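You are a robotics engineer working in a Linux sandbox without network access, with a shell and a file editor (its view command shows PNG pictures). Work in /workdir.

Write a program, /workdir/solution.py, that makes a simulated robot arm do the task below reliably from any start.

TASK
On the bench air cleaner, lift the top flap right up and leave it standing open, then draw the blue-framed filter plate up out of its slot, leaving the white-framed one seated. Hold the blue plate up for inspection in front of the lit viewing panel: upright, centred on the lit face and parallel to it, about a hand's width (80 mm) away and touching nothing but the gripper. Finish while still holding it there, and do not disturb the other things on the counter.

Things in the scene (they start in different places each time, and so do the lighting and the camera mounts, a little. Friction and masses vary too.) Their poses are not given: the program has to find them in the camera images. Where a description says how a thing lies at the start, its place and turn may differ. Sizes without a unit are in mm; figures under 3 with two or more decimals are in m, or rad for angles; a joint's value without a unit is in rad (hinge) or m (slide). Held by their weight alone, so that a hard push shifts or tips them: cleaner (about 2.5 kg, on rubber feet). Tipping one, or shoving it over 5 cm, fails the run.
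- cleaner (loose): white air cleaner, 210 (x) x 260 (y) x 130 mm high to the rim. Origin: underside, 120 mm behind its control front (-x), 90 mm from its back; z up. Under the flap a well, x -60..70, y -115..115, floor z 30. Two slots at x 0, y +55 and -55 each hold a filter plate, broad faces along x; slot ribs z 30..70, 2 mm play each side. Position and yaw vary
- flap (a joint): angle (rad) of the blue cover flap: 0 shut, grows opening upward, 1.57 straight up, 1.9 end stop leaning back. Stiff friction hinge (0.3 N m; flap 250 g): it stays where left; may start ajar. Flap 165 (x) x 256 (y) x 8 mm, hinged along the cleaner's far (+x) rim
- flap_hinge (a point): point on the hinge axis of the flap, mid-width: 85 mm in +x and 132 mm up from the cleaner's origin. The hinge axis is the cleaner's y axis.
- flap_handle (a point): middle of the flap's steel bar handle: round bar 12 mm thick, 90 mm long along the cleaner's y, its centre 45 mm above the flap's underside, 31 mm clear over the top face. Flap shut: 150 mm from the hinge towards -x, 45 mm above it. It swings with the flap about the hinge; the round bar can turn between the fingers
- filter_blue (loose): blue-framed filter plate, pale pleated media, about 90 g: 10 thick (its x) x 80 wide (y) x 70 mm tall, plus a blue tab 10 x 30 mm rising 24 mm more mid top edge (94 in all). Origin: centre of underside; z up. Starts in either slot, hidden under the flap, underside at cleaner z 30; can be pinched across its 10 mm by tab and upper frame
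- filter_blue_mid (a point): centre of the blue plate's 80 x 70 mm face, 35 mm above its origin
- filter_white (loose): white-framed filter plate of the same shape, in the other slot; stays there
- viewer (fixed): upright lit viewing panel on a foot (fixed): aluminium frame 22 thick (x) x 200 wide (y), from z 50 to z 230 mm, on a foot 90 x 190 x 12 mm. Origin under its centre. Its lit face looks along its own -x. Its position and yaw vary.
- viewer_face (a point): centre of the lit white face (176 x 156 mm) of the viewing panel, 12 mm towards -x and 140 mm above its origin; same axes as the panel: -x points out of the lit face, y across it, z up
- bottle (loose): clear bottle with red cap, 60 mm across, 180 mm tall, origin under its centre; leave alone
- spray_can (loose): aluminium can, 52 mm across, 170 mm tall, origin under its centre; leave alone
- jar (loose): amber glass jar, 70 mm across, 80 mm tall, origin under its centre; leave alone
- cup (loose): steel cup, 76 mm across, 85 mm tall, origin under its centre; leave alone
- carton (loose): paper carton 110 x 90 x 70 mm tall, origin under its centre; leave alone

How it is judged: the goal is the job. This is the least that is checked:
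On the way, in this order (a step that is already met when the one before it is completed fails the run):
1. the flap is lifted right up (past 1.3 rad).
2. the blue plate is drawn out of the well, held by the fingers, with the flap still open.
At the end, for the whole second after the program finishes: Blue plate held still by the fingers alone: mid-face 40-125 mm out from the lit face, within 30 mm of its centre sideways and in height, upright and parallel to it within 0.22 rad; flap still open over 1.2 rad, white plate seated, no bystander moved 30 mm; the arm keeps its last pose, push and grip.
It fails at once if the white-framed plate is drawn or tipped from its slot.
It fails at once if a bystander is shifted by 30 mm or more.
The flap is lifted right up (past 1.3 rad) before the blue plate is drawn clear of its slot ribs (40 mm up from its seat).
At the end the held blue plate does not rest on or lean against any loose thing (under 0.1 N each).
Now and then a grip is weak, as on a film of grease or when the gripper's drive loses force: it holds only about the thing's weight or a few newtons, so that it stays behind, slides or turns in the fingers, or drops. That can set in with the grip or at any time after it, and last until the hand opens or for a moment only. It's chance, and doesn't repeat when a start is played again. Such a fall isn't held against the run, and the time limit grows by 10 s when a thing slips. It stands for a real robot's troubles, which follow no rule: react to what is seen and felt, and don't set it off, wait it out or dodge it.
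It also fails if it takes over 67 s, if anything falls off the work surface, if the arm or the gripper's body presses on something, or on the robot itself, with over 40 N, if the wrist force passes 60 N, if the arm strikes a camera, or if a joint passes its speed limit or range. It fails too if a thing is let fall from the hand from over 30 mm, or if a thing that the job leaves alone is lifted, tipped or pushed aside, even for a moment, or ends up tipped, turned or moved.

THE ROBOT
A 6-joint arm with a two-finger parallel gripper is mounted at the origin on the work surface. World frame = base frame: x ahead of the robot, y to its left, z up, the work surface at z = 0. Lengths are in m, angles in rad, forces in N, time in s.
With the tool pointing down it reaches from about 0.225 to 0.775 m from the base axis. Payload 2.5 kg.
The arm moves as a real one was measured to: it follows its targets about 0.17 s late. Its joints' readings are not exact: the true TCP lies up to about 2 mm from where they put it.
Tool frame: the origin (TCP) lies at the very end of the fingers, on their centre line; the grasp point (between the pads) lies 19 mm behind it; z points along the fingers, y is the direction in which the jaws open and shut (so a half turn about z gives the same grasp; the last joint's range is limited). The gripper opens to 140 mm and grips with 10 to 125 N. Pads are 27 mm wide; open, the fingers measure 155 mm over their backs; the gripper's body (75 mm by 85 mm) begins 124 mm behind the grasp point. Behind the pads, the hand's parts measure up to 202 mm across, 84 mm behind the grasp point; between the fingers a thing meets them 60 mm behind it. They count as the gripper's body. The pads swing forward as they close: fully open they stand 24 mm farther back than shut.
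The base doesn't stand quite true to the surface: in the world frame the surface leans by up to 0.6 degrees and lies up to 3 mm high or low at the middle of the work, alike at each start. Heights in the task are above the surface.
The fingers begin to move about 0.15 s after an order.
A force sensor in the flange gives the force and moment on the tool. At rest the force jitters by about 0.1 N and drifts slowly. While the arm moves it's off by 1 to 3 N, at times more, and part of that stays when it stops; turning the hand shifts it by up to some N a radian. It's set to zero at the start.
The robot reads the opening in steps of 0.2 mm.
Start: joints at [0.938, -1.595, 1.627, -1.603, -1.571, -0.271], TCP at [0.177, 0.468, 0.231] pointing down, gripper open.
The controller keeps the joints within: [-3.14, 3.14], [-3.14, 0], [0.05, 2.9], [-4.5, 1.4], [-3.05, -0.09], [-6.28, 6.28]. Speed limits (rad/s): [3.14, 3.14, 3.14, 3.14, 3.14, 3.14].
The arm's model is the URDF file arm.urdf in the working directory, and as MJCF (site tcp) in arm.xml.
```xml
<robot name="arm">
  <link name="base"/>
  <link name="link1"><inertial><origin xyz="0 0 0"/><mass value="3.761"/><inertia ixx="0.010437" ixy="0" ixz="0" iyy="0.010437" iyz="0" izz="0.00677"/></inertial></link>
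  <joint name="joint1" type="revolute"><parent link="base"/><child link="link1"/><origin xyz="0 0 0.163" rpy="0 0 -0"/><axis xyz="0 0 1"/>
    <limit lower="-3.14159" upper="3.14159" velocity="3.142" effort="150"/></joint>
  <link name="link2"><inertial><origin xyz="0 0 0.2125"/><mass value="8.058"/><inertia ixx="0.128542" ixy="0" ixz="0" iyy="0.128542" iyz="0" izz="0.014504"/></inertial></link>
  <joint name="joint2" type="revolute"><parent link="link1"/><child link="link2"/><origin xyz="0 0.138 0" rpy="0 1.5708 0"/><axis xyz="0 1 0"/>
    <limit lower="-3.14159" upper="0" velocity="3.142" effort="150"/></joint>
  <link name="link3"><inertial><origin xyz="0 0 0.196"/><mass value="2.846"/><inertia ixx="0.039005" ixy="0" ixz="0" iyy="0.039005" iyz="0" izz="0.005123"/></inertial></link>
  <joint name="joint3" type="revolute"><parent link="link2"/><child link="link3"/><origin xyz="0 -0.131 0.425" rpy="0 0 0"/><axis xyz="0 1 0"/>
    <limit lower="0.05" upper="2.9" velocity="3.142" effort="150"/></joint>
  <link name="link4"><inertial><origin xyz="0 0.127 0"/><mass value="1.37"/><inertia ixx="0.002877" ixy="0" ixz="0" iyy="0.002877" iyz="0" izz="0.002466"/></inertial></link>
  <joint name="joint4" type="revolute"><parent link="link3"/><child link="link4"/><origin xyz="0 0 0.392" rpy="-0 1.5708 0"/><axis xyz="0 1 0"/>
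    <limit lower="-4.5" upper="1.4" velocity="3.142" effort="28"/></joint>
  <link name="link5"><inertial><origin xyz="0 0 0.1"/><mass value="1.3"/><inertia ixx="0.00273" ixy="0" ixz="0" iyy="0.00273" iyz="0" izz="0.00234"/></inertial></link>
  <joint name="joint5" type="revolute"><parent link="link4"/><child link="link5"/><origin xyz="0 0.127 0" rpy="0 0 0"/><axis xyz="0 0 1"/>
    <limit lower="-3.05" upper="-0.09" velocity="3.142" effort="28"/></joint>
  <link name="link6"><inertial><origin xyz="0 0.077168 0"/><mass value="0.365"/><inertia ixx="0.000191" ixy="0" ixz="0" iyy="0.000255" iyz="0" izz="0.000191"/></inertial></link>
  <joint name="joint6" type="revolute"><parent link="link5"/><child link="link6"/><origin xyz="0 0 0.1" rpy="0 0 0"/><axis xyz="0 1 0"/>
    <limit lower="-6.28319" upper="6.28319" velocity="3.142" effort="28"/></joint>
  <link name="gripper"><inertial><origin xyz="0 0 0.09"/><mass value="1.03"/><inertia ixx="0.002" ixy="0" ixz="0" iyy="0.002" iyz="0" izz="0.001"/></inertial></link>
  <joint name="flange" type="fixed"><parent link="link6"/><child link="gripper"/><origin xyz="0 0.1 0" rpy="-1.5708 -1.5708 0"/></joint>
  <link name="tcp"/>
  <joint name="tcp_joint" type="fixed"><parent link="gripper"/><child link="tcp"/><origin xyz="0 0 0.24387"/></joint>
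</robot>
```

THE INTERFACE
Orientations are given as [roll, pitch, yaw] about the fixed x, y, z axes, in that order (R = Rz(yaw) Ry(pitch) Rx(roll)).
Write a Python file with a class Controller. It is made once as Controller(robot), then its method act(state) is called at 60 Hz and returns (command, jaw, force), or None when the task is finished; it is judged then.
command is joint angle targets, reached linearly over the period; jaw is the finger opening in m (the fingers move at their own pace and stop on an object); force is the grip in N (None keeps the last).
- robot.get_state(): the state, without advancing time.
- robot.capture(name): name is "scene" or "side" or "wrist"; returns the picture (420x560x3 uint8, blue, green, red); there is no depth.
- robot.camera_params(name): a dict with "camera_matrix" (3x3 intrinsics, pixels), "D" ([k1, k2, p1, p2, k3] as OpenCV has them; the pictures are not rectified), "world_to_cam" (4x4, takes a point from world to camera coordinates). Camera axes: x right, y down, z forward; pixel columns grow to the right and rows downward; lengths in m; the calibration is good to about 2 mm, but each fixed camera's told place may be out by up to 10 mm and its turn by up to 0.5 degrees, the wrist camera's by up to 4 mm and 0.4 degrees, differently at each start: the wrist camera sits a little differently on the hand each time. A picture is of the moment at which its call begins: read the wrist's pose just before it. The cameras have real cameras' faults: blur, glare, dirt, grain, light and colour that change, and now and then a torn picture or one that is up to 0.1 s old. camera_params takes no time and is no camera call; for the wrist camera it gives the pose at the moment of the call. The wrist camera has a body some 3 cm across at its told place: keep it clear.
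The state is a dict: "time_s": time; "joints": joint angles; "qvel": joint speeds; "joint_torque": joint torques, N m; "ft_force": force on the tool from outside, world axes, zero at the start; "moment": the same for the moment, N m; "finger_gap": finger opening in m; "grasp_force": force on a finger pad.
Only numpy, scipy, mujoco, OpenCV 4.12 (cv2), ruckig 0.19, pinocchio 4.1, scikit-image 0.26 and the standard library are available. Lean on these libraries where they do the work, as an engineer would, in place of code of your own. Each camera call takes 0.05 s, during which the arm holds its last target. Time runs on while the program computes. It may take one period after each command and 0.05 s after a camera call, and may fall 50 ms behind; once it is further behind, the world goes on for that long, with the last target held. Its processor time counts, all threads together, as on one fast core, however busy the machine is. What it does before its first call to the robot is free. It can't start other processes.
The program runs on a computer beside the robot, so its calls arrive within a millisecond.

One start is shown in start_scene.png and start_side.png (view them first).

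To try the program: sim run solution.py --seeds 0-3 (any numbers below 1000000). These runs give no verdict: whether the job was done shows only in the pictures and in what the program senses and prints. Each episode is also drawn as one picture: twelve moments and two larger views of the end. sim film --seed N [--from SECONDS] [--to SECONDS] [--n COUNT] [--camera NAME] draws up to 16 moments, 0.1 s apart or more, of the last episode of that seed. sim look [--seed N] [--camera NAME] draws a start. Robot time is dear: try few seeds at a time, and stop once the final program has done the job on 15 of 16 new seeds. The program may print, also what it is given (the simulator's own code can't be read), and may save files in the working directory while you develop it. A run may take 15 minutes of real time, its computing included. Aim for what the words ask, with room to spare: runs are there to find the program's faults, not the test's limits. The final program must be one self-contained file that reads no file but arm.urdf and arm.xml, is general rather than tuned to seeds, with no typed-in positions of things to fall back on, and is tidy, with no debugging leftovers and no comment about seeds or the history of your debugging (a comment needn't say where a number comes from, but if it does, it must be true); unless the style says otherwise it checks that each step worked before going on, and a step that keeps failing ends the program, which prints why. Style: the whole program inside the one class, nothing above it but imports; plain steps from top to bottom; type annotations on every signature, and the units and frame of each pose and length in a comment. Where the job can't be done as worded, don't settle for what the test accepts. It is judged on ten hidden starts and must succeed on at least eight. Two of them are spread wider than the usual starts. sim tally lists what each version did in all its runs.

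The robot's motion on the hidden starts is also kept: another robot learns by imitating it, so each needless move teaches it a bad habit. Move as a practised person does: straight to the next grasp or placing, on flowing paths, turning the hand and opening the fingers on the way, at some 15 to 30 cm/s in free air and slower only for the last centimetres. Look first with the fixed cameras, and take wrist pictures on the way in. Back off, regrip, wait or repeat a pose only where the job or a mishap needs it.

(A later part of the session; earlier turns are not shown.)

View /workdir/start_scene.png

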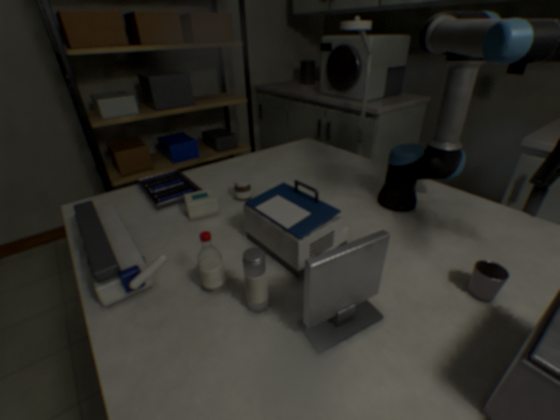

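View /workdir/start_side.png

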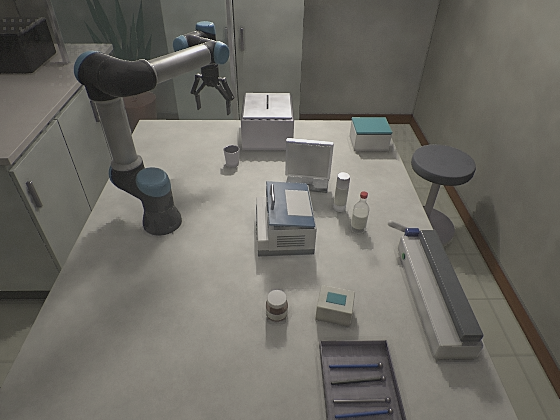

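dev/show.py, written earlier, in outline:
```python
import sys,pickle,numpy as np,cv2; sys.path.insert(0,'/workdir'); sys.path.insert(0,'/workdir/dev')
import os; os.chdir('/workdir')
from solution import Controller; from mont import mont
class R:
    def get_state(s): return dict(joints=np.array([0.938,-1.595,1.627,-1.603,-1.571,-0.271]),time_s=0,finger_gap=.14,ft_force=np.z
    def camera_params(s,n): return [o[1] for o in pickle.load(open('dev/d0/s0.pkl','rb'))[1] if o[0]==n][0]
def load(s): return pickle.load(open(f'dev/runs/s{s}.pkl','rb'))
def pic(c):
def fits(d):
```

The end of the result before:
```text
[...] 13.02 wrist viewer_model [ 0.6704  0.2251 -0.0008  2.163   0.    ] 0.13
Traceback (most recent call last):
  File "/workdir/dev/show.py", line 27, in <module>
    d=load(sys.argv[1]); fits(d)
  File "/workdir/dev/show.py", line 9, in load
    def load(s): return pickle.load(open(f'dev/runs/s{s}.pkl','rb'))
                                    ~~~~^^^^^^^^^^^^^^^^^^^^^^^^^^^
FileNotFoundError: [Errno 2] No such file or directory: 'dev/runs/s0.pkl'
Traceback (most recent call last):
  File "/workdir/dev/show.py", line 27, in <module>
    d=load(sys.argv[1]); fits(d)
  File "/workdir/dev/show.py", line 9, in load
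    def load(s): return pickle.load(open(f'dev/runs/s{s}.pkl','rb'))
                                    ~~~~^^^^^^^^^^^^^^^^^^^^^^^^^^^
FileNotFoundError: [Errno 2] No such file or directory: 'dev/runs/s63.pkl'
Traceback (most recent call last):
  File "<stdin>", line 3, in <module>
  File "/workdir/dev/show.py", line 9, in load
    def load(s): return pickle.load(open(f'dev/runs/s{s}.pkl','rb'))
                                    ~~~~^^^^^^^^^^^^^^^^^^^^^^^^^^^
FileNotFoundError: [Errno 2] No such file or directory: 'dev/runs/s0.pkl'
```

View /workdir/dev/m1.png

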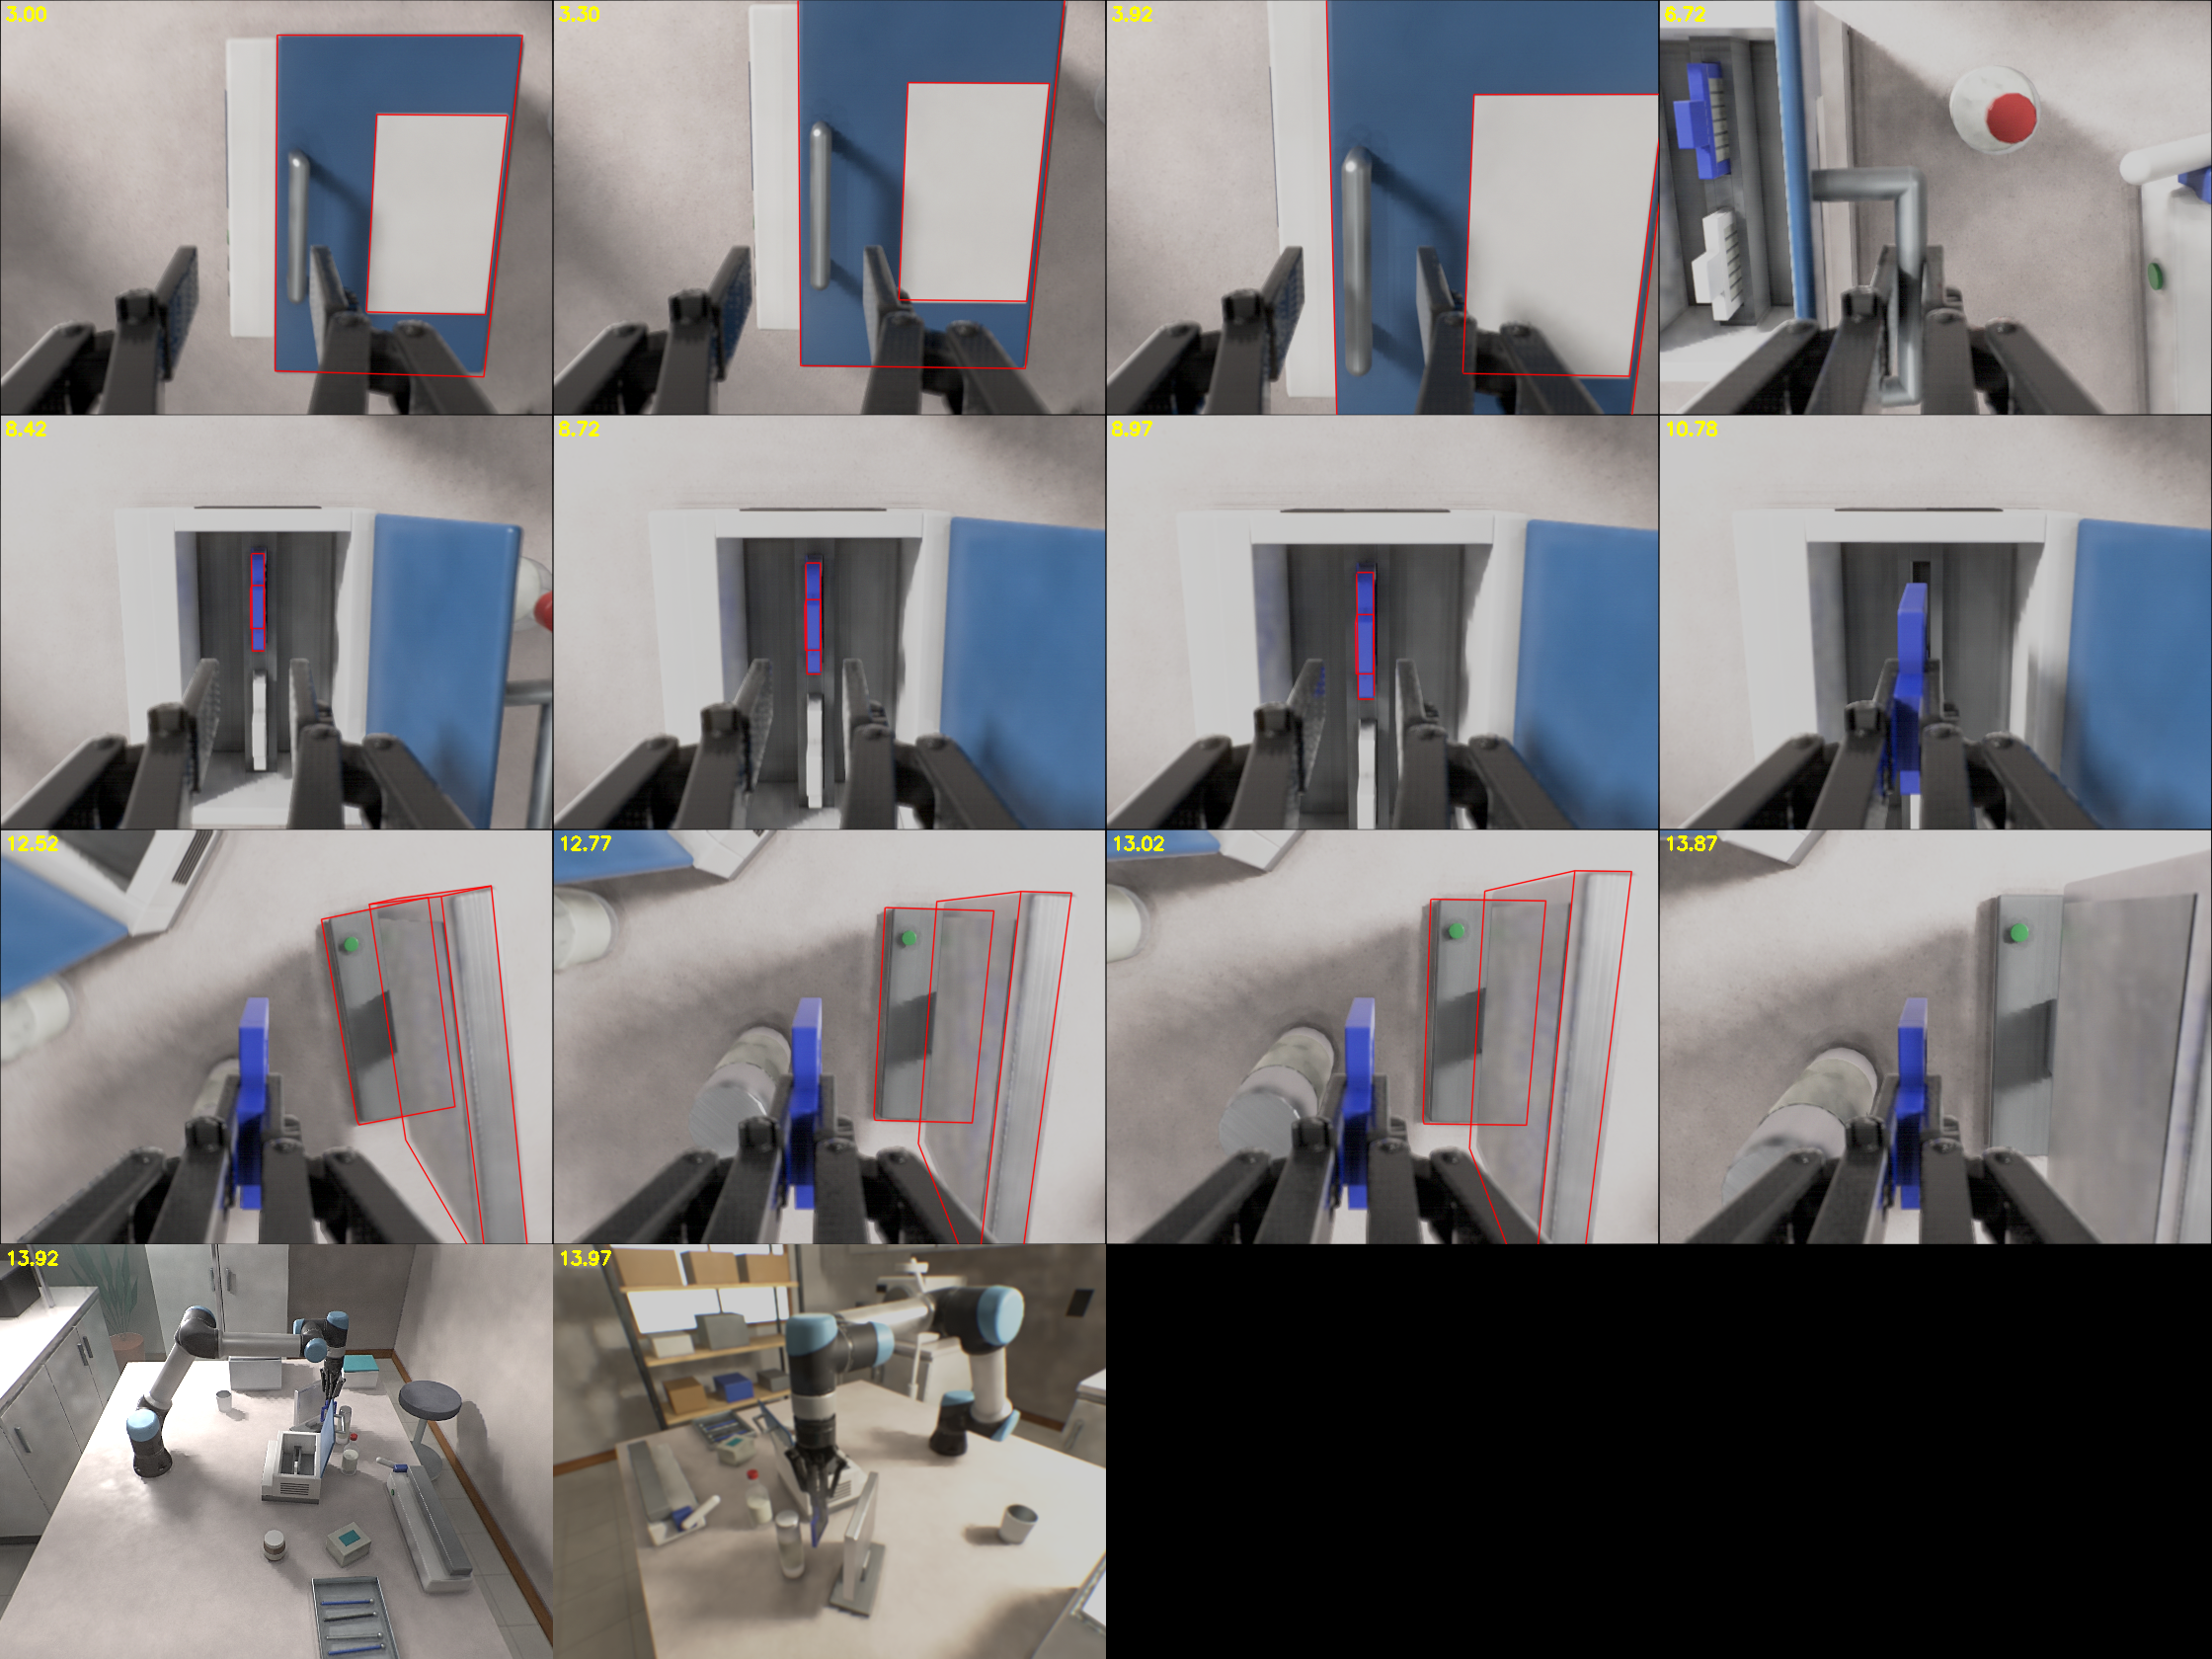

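```bash
cd /workdir; python3 - <<'E'
import sys; sys.path.insert(0,'dev')
from show import *
for s in (42,65): trace(load(s),4.4,6.8,8)
ims=[]
for s in range(0,24,2):
    o=pickle.load(open(f'dev/d0/s{s}.pkl','rb'))[1]
    for k,P in ((0,[.77,.12,.085]),(1,[.77,.12,.085])):
        p=o[k][1]; h=p['camera_matrix']@(p['world_to_cam']@np.r_[P,1])[:3]; u,v=(h[:2]/h[2]).astype(int); r=45 if k==0 else 65
        im=o[k][2][v-r:v+r,u-r:u+r]; ims.append(cv2.resize(np.clip(im*(200/np.percentile(im,90)),0,255).astype('u1'),(300,300),interpolation=cv2.INTER_CUBIC))
mont(ims,6,'dev/m1.png')
E
```

View /workdir/dev/m1.png

```text
4.47 [ 0.4707 -0.1893  0.1711] v0.00 [ 3.5  0.4 -1.1] gap 11.0 gf 17.1 ['_swing_flap'] 
4.61 [ 0.4707 -0.1893  0.1711] v0.00 [ 2.7 -0.5 -5.5] gap 11.0 gf 16.8 ['_swing_flap'] 
4.74 [ 0.4726 -0.1891  0.1752] v0.07 [ 0.3 -1.1 -6.1] gap 11.0 gf 16.7 ['_swing_flap'] 
4.88 [ 0.4794 -0.1885  0.1878] v0.14 [-5.   0.2 -2.9] gap 11.0 gf 16.8 ['_swing_flap'] 
5.01 [ 0.4908 -0.1875  0.2048] v0.16 [-12.4   3.    2.4] gap 11.0 gf 17.2 ['_swing_flap'] 
5.14 [ 0.5053 -0.1861  0.2217] v0.17 [-11.5   2.4   4.5] gap 11.0 gf 17.1 ['_swing_flap'] 
5.28 [ 0.5222 -0.1845  0.2367] v0.17 [-9.8  5.   6.5] gap 11.0 gf 16.8 ['_swing_flap'] 
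5.41 [ 0.541  -0.1827  0.2493] v0.17 [-8.6  5.5  6.5] gap 11.0 gf 16.6 ['_swing_flap'] 
5.54 [ 0.5613 -0.1807  0.259 ] v0.17 [-9.1  4.5  6.6] gap 11.0 gf 16.3 ['_swing_flap'] 
5.67 [ 0.5828 -0.1787  0.2653] v0.17 [-5.2  4.   5.5] gap 11.0 gf 16.2 ['_swing_flap'] 
5.81 [ 0.605  -0.1767  0.2683] v0.17 [-4.   3.4  4.6] gap 11.0 gf 16.0 ['_swing_flap'] 
5.94 [ 0.6274 -0.1747  0.2679] v0.17 [-3.8  4.   2.6] gap 11.0 gf 15.9 ['_swing_flap'] 
6.08 [ 0.6495 -0.1726  0.2641] v0.17 [-2.4  2.4  3.3] gap 11.0 gf 15.9 ['_swing_flap'] 
6.21 [ 0.6681 -0.1708  0.2579] v0.12 [-1.9  1.5  2.9] gap 11.0 gf 16.1 ['_swing_flap'] 
6.34 [ 0.6778 -0.1699  0.2538] v0.04 [-1.6  1.6  2. ] gap 11.0 gf 16.1 ['_swing_flap'] 
6.47 [ 0.6806 -0.1696  0.2527] v0.01 [-1.9  1.3  2.1] gap 11.0 gf 16.0 ['_reach_plate', '_glance'] 
6.66 [ 0.6815 -0.1697  0.2525] v0.01 [-0.1 -0.5 -0.1] gap 31.9 gf 0.0 ['_reach_plate', '_wait_until'] 
6.79 [ 0.6815 -0.1697  0.2573] v0.07 [ 0.6  0.5 -0.5] gap 32.0 gf 0.0 ['_reach_plate', '_wait_until'] 
4.45 [ 0.5045 -0.09    0.1502] v0.00 [ 1.3 -0.4  0.2] gap 23.6 gf 0.0 ['_swing_flap', '_close'] 
4.58 [ 0.5049 -0.09    0.1502] v0.00 [ 3.5 -0.4 -0.9] gap 11.0 gf 17.5 ['_swing_flap'] 
4.72 [ 0.5049 -0.09    0.1506] v0.02 [ 3.  -1.8 -5.9] gap 11.0 gf 17.2 ['_swing_flap'] 
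4.85 [ 0.507  -0.0902  0.1572] v0.09 [ 2.9 -0.6 -7.3] gap 11.0 gf 17.1 ['_swing_flap'] 
4.98 [ 0.513  -0.0911  0.1725] v0.15 [-0.8  1.3 -4.3] gap 11.0 gf 17.0 ['_swing_flap'] 
5.12 [ 0.5229 -0.0925  0.1912] v0.17 [-3.6  2.5 -1.1] gap 11.0 gf 16.9 ['_swing_flap'] 
5.25 [ 0.5357 -0.0943  0.2094] v0.17 [-3.9  1.3 -0.2] gap 11.0 gf 16.8 ['_swing_flap'] 
5.38 [ 0.551  -0.0965  0.226 ] v0.17 [-7.8  2.5  2.5] gap 11.0 gf 16.8 ['_swing_flap'] 
5.52 [ 0.5684 -0.0989  0.2403] v0.17 [-7.6  4.6  4.8] gap 11.0 gf 16.6 ['_swing_flap'] 
5.65 [ 0.5876 -0.1016  0.2521] v0.17 [-5.9  5.1  5.8] gap 11.0 gf 16.5 ['_swing_flap'] 
5.78 [ 0.6082 -0.1045  0.261 ] v0.17 [-4.5  4.8  6.5] gap 11.0 gf 16.3 ['_swing_flap'] 
5.92 [ 0.6298 -0.1076  0.2667] v0.17 [-2.   5.9  6.7] gap 11.0 gf 16.1 ['_swing_flap'] 
6.05 [ 0.652  -0.1108  0.269 ] v0.17 [-4.4  6.3  4.4] gap 11.0 gf 15.9 ['_swing_flap'] 
6.18 [ 0.6743 -0.1141  0.2678] v0.17 [-3.   6.1  3. ] gap 11.0 gf 15.7 ['_swing_flap'] 
6.32 [ 0.6959 -0.1173  0.2634] v0.16 [-1.8  4.9  4.7] gap 11.0 gf 15.8 ['_swing_flap'] 
6.45 [ 0.713  -0.1198  0.2572] v0.10 [0.4 4.7 3.8] gap 11.0 gf 15.8 ['_swing_flap'] 
6.58 [ 0.721  -0.1209  0.2537] v0.03 [-1.2  3.5  2.7] gap 11.0 gf 15.8 ['_swing_flap'] 
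6.72 [ 0.723  -0.1212  0.2528] v0.01 [-1.   4.4  2.3] gap 11.0 gf 15.7 ['_reach_plate', '_wait_until'] cpu 0.019
```

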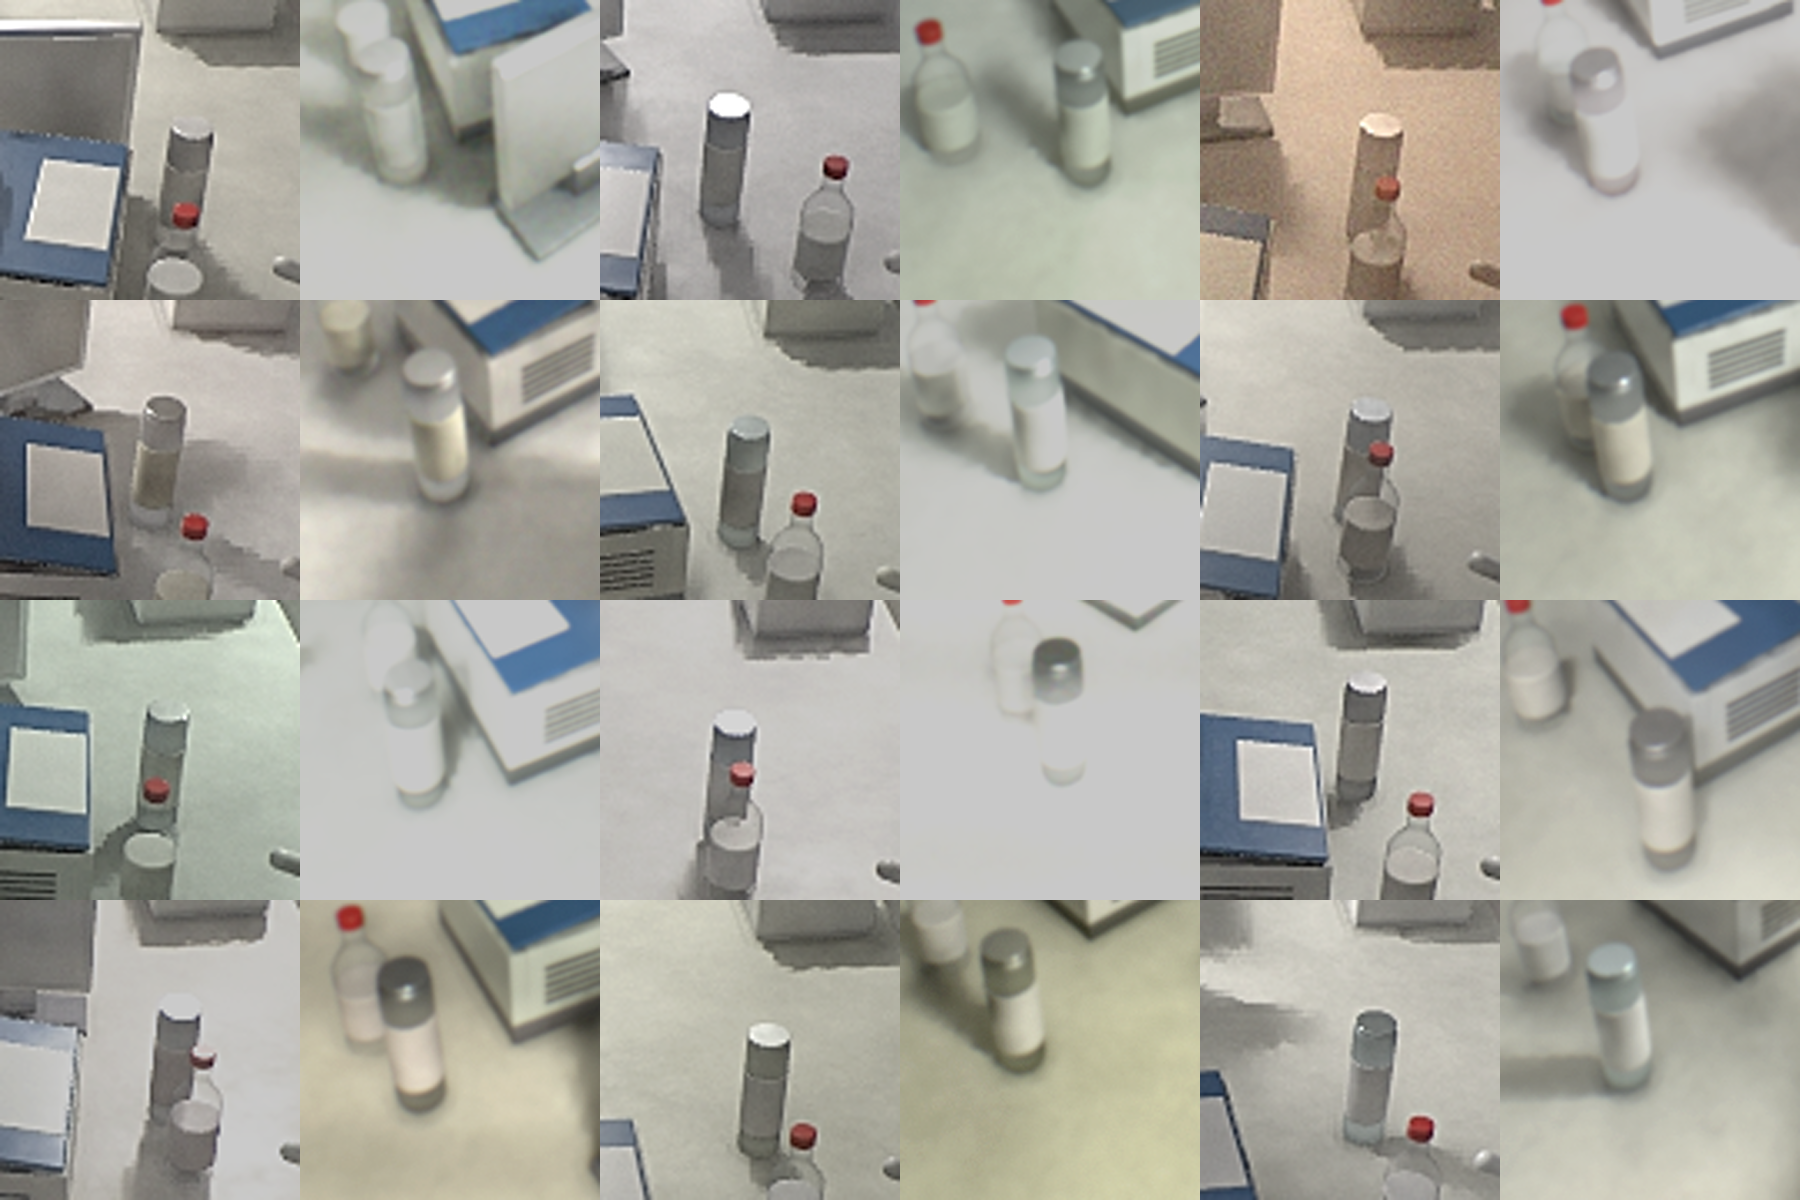

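```bash
cd /workdir; python3 - <<'E'
import sys; sys.path.insert(0,'dev')
from show import *
R=[]
for s in range(24):
    o=pickle.load(open(f'dev/d0/s{s}.pkl','rb'))[1]
    for k in (0,1):
        a,b=[cv2.GaussianBlur(o[k+j][2].astype('f4').mean(2),(0,0),1.5) for j in (0,2)]
        dd=np.abs(a/a.mean()-b/b.mean()); R.append((round(float(np.percentile(dd,99.5)),3),s,k,round(float(a.mean()/b.mean()),2)))
R.sort(reverse=True); print(R[:12])
ims=[]
for _,s,k,_ in R[:4]:
    o=pickle.load(open(f'dev/d0/s{s}.pkl','rb'))[1]; a,b=o[k][2],o[k+2][2]; ims+=[a,b,cv2.convertScaleAbs(cv2.absdiff(a,b),alpha=5)]
mont(ims,3,'dev/m1.png')
E
```

View /workdir/dev/m1.png

```text
[(0.554, 14, 1, 1.55), (0.527, 4, 1, 1.75), (0.459, 22, 1, 0.78), (0.425, 23, 1, 1.68), (0.34, 11, 0, 1.24), (0.34, 0, 1, 1.31), (0.334, 19, 1, 1.36), (0.318, 0, 0, 0.76), (0.312, 15, 1, 1.51), (0.272, 9, 1, 1.18), (0.234, 7, 1, 0.57), (0.226, 13, 1, 1.25)]
```

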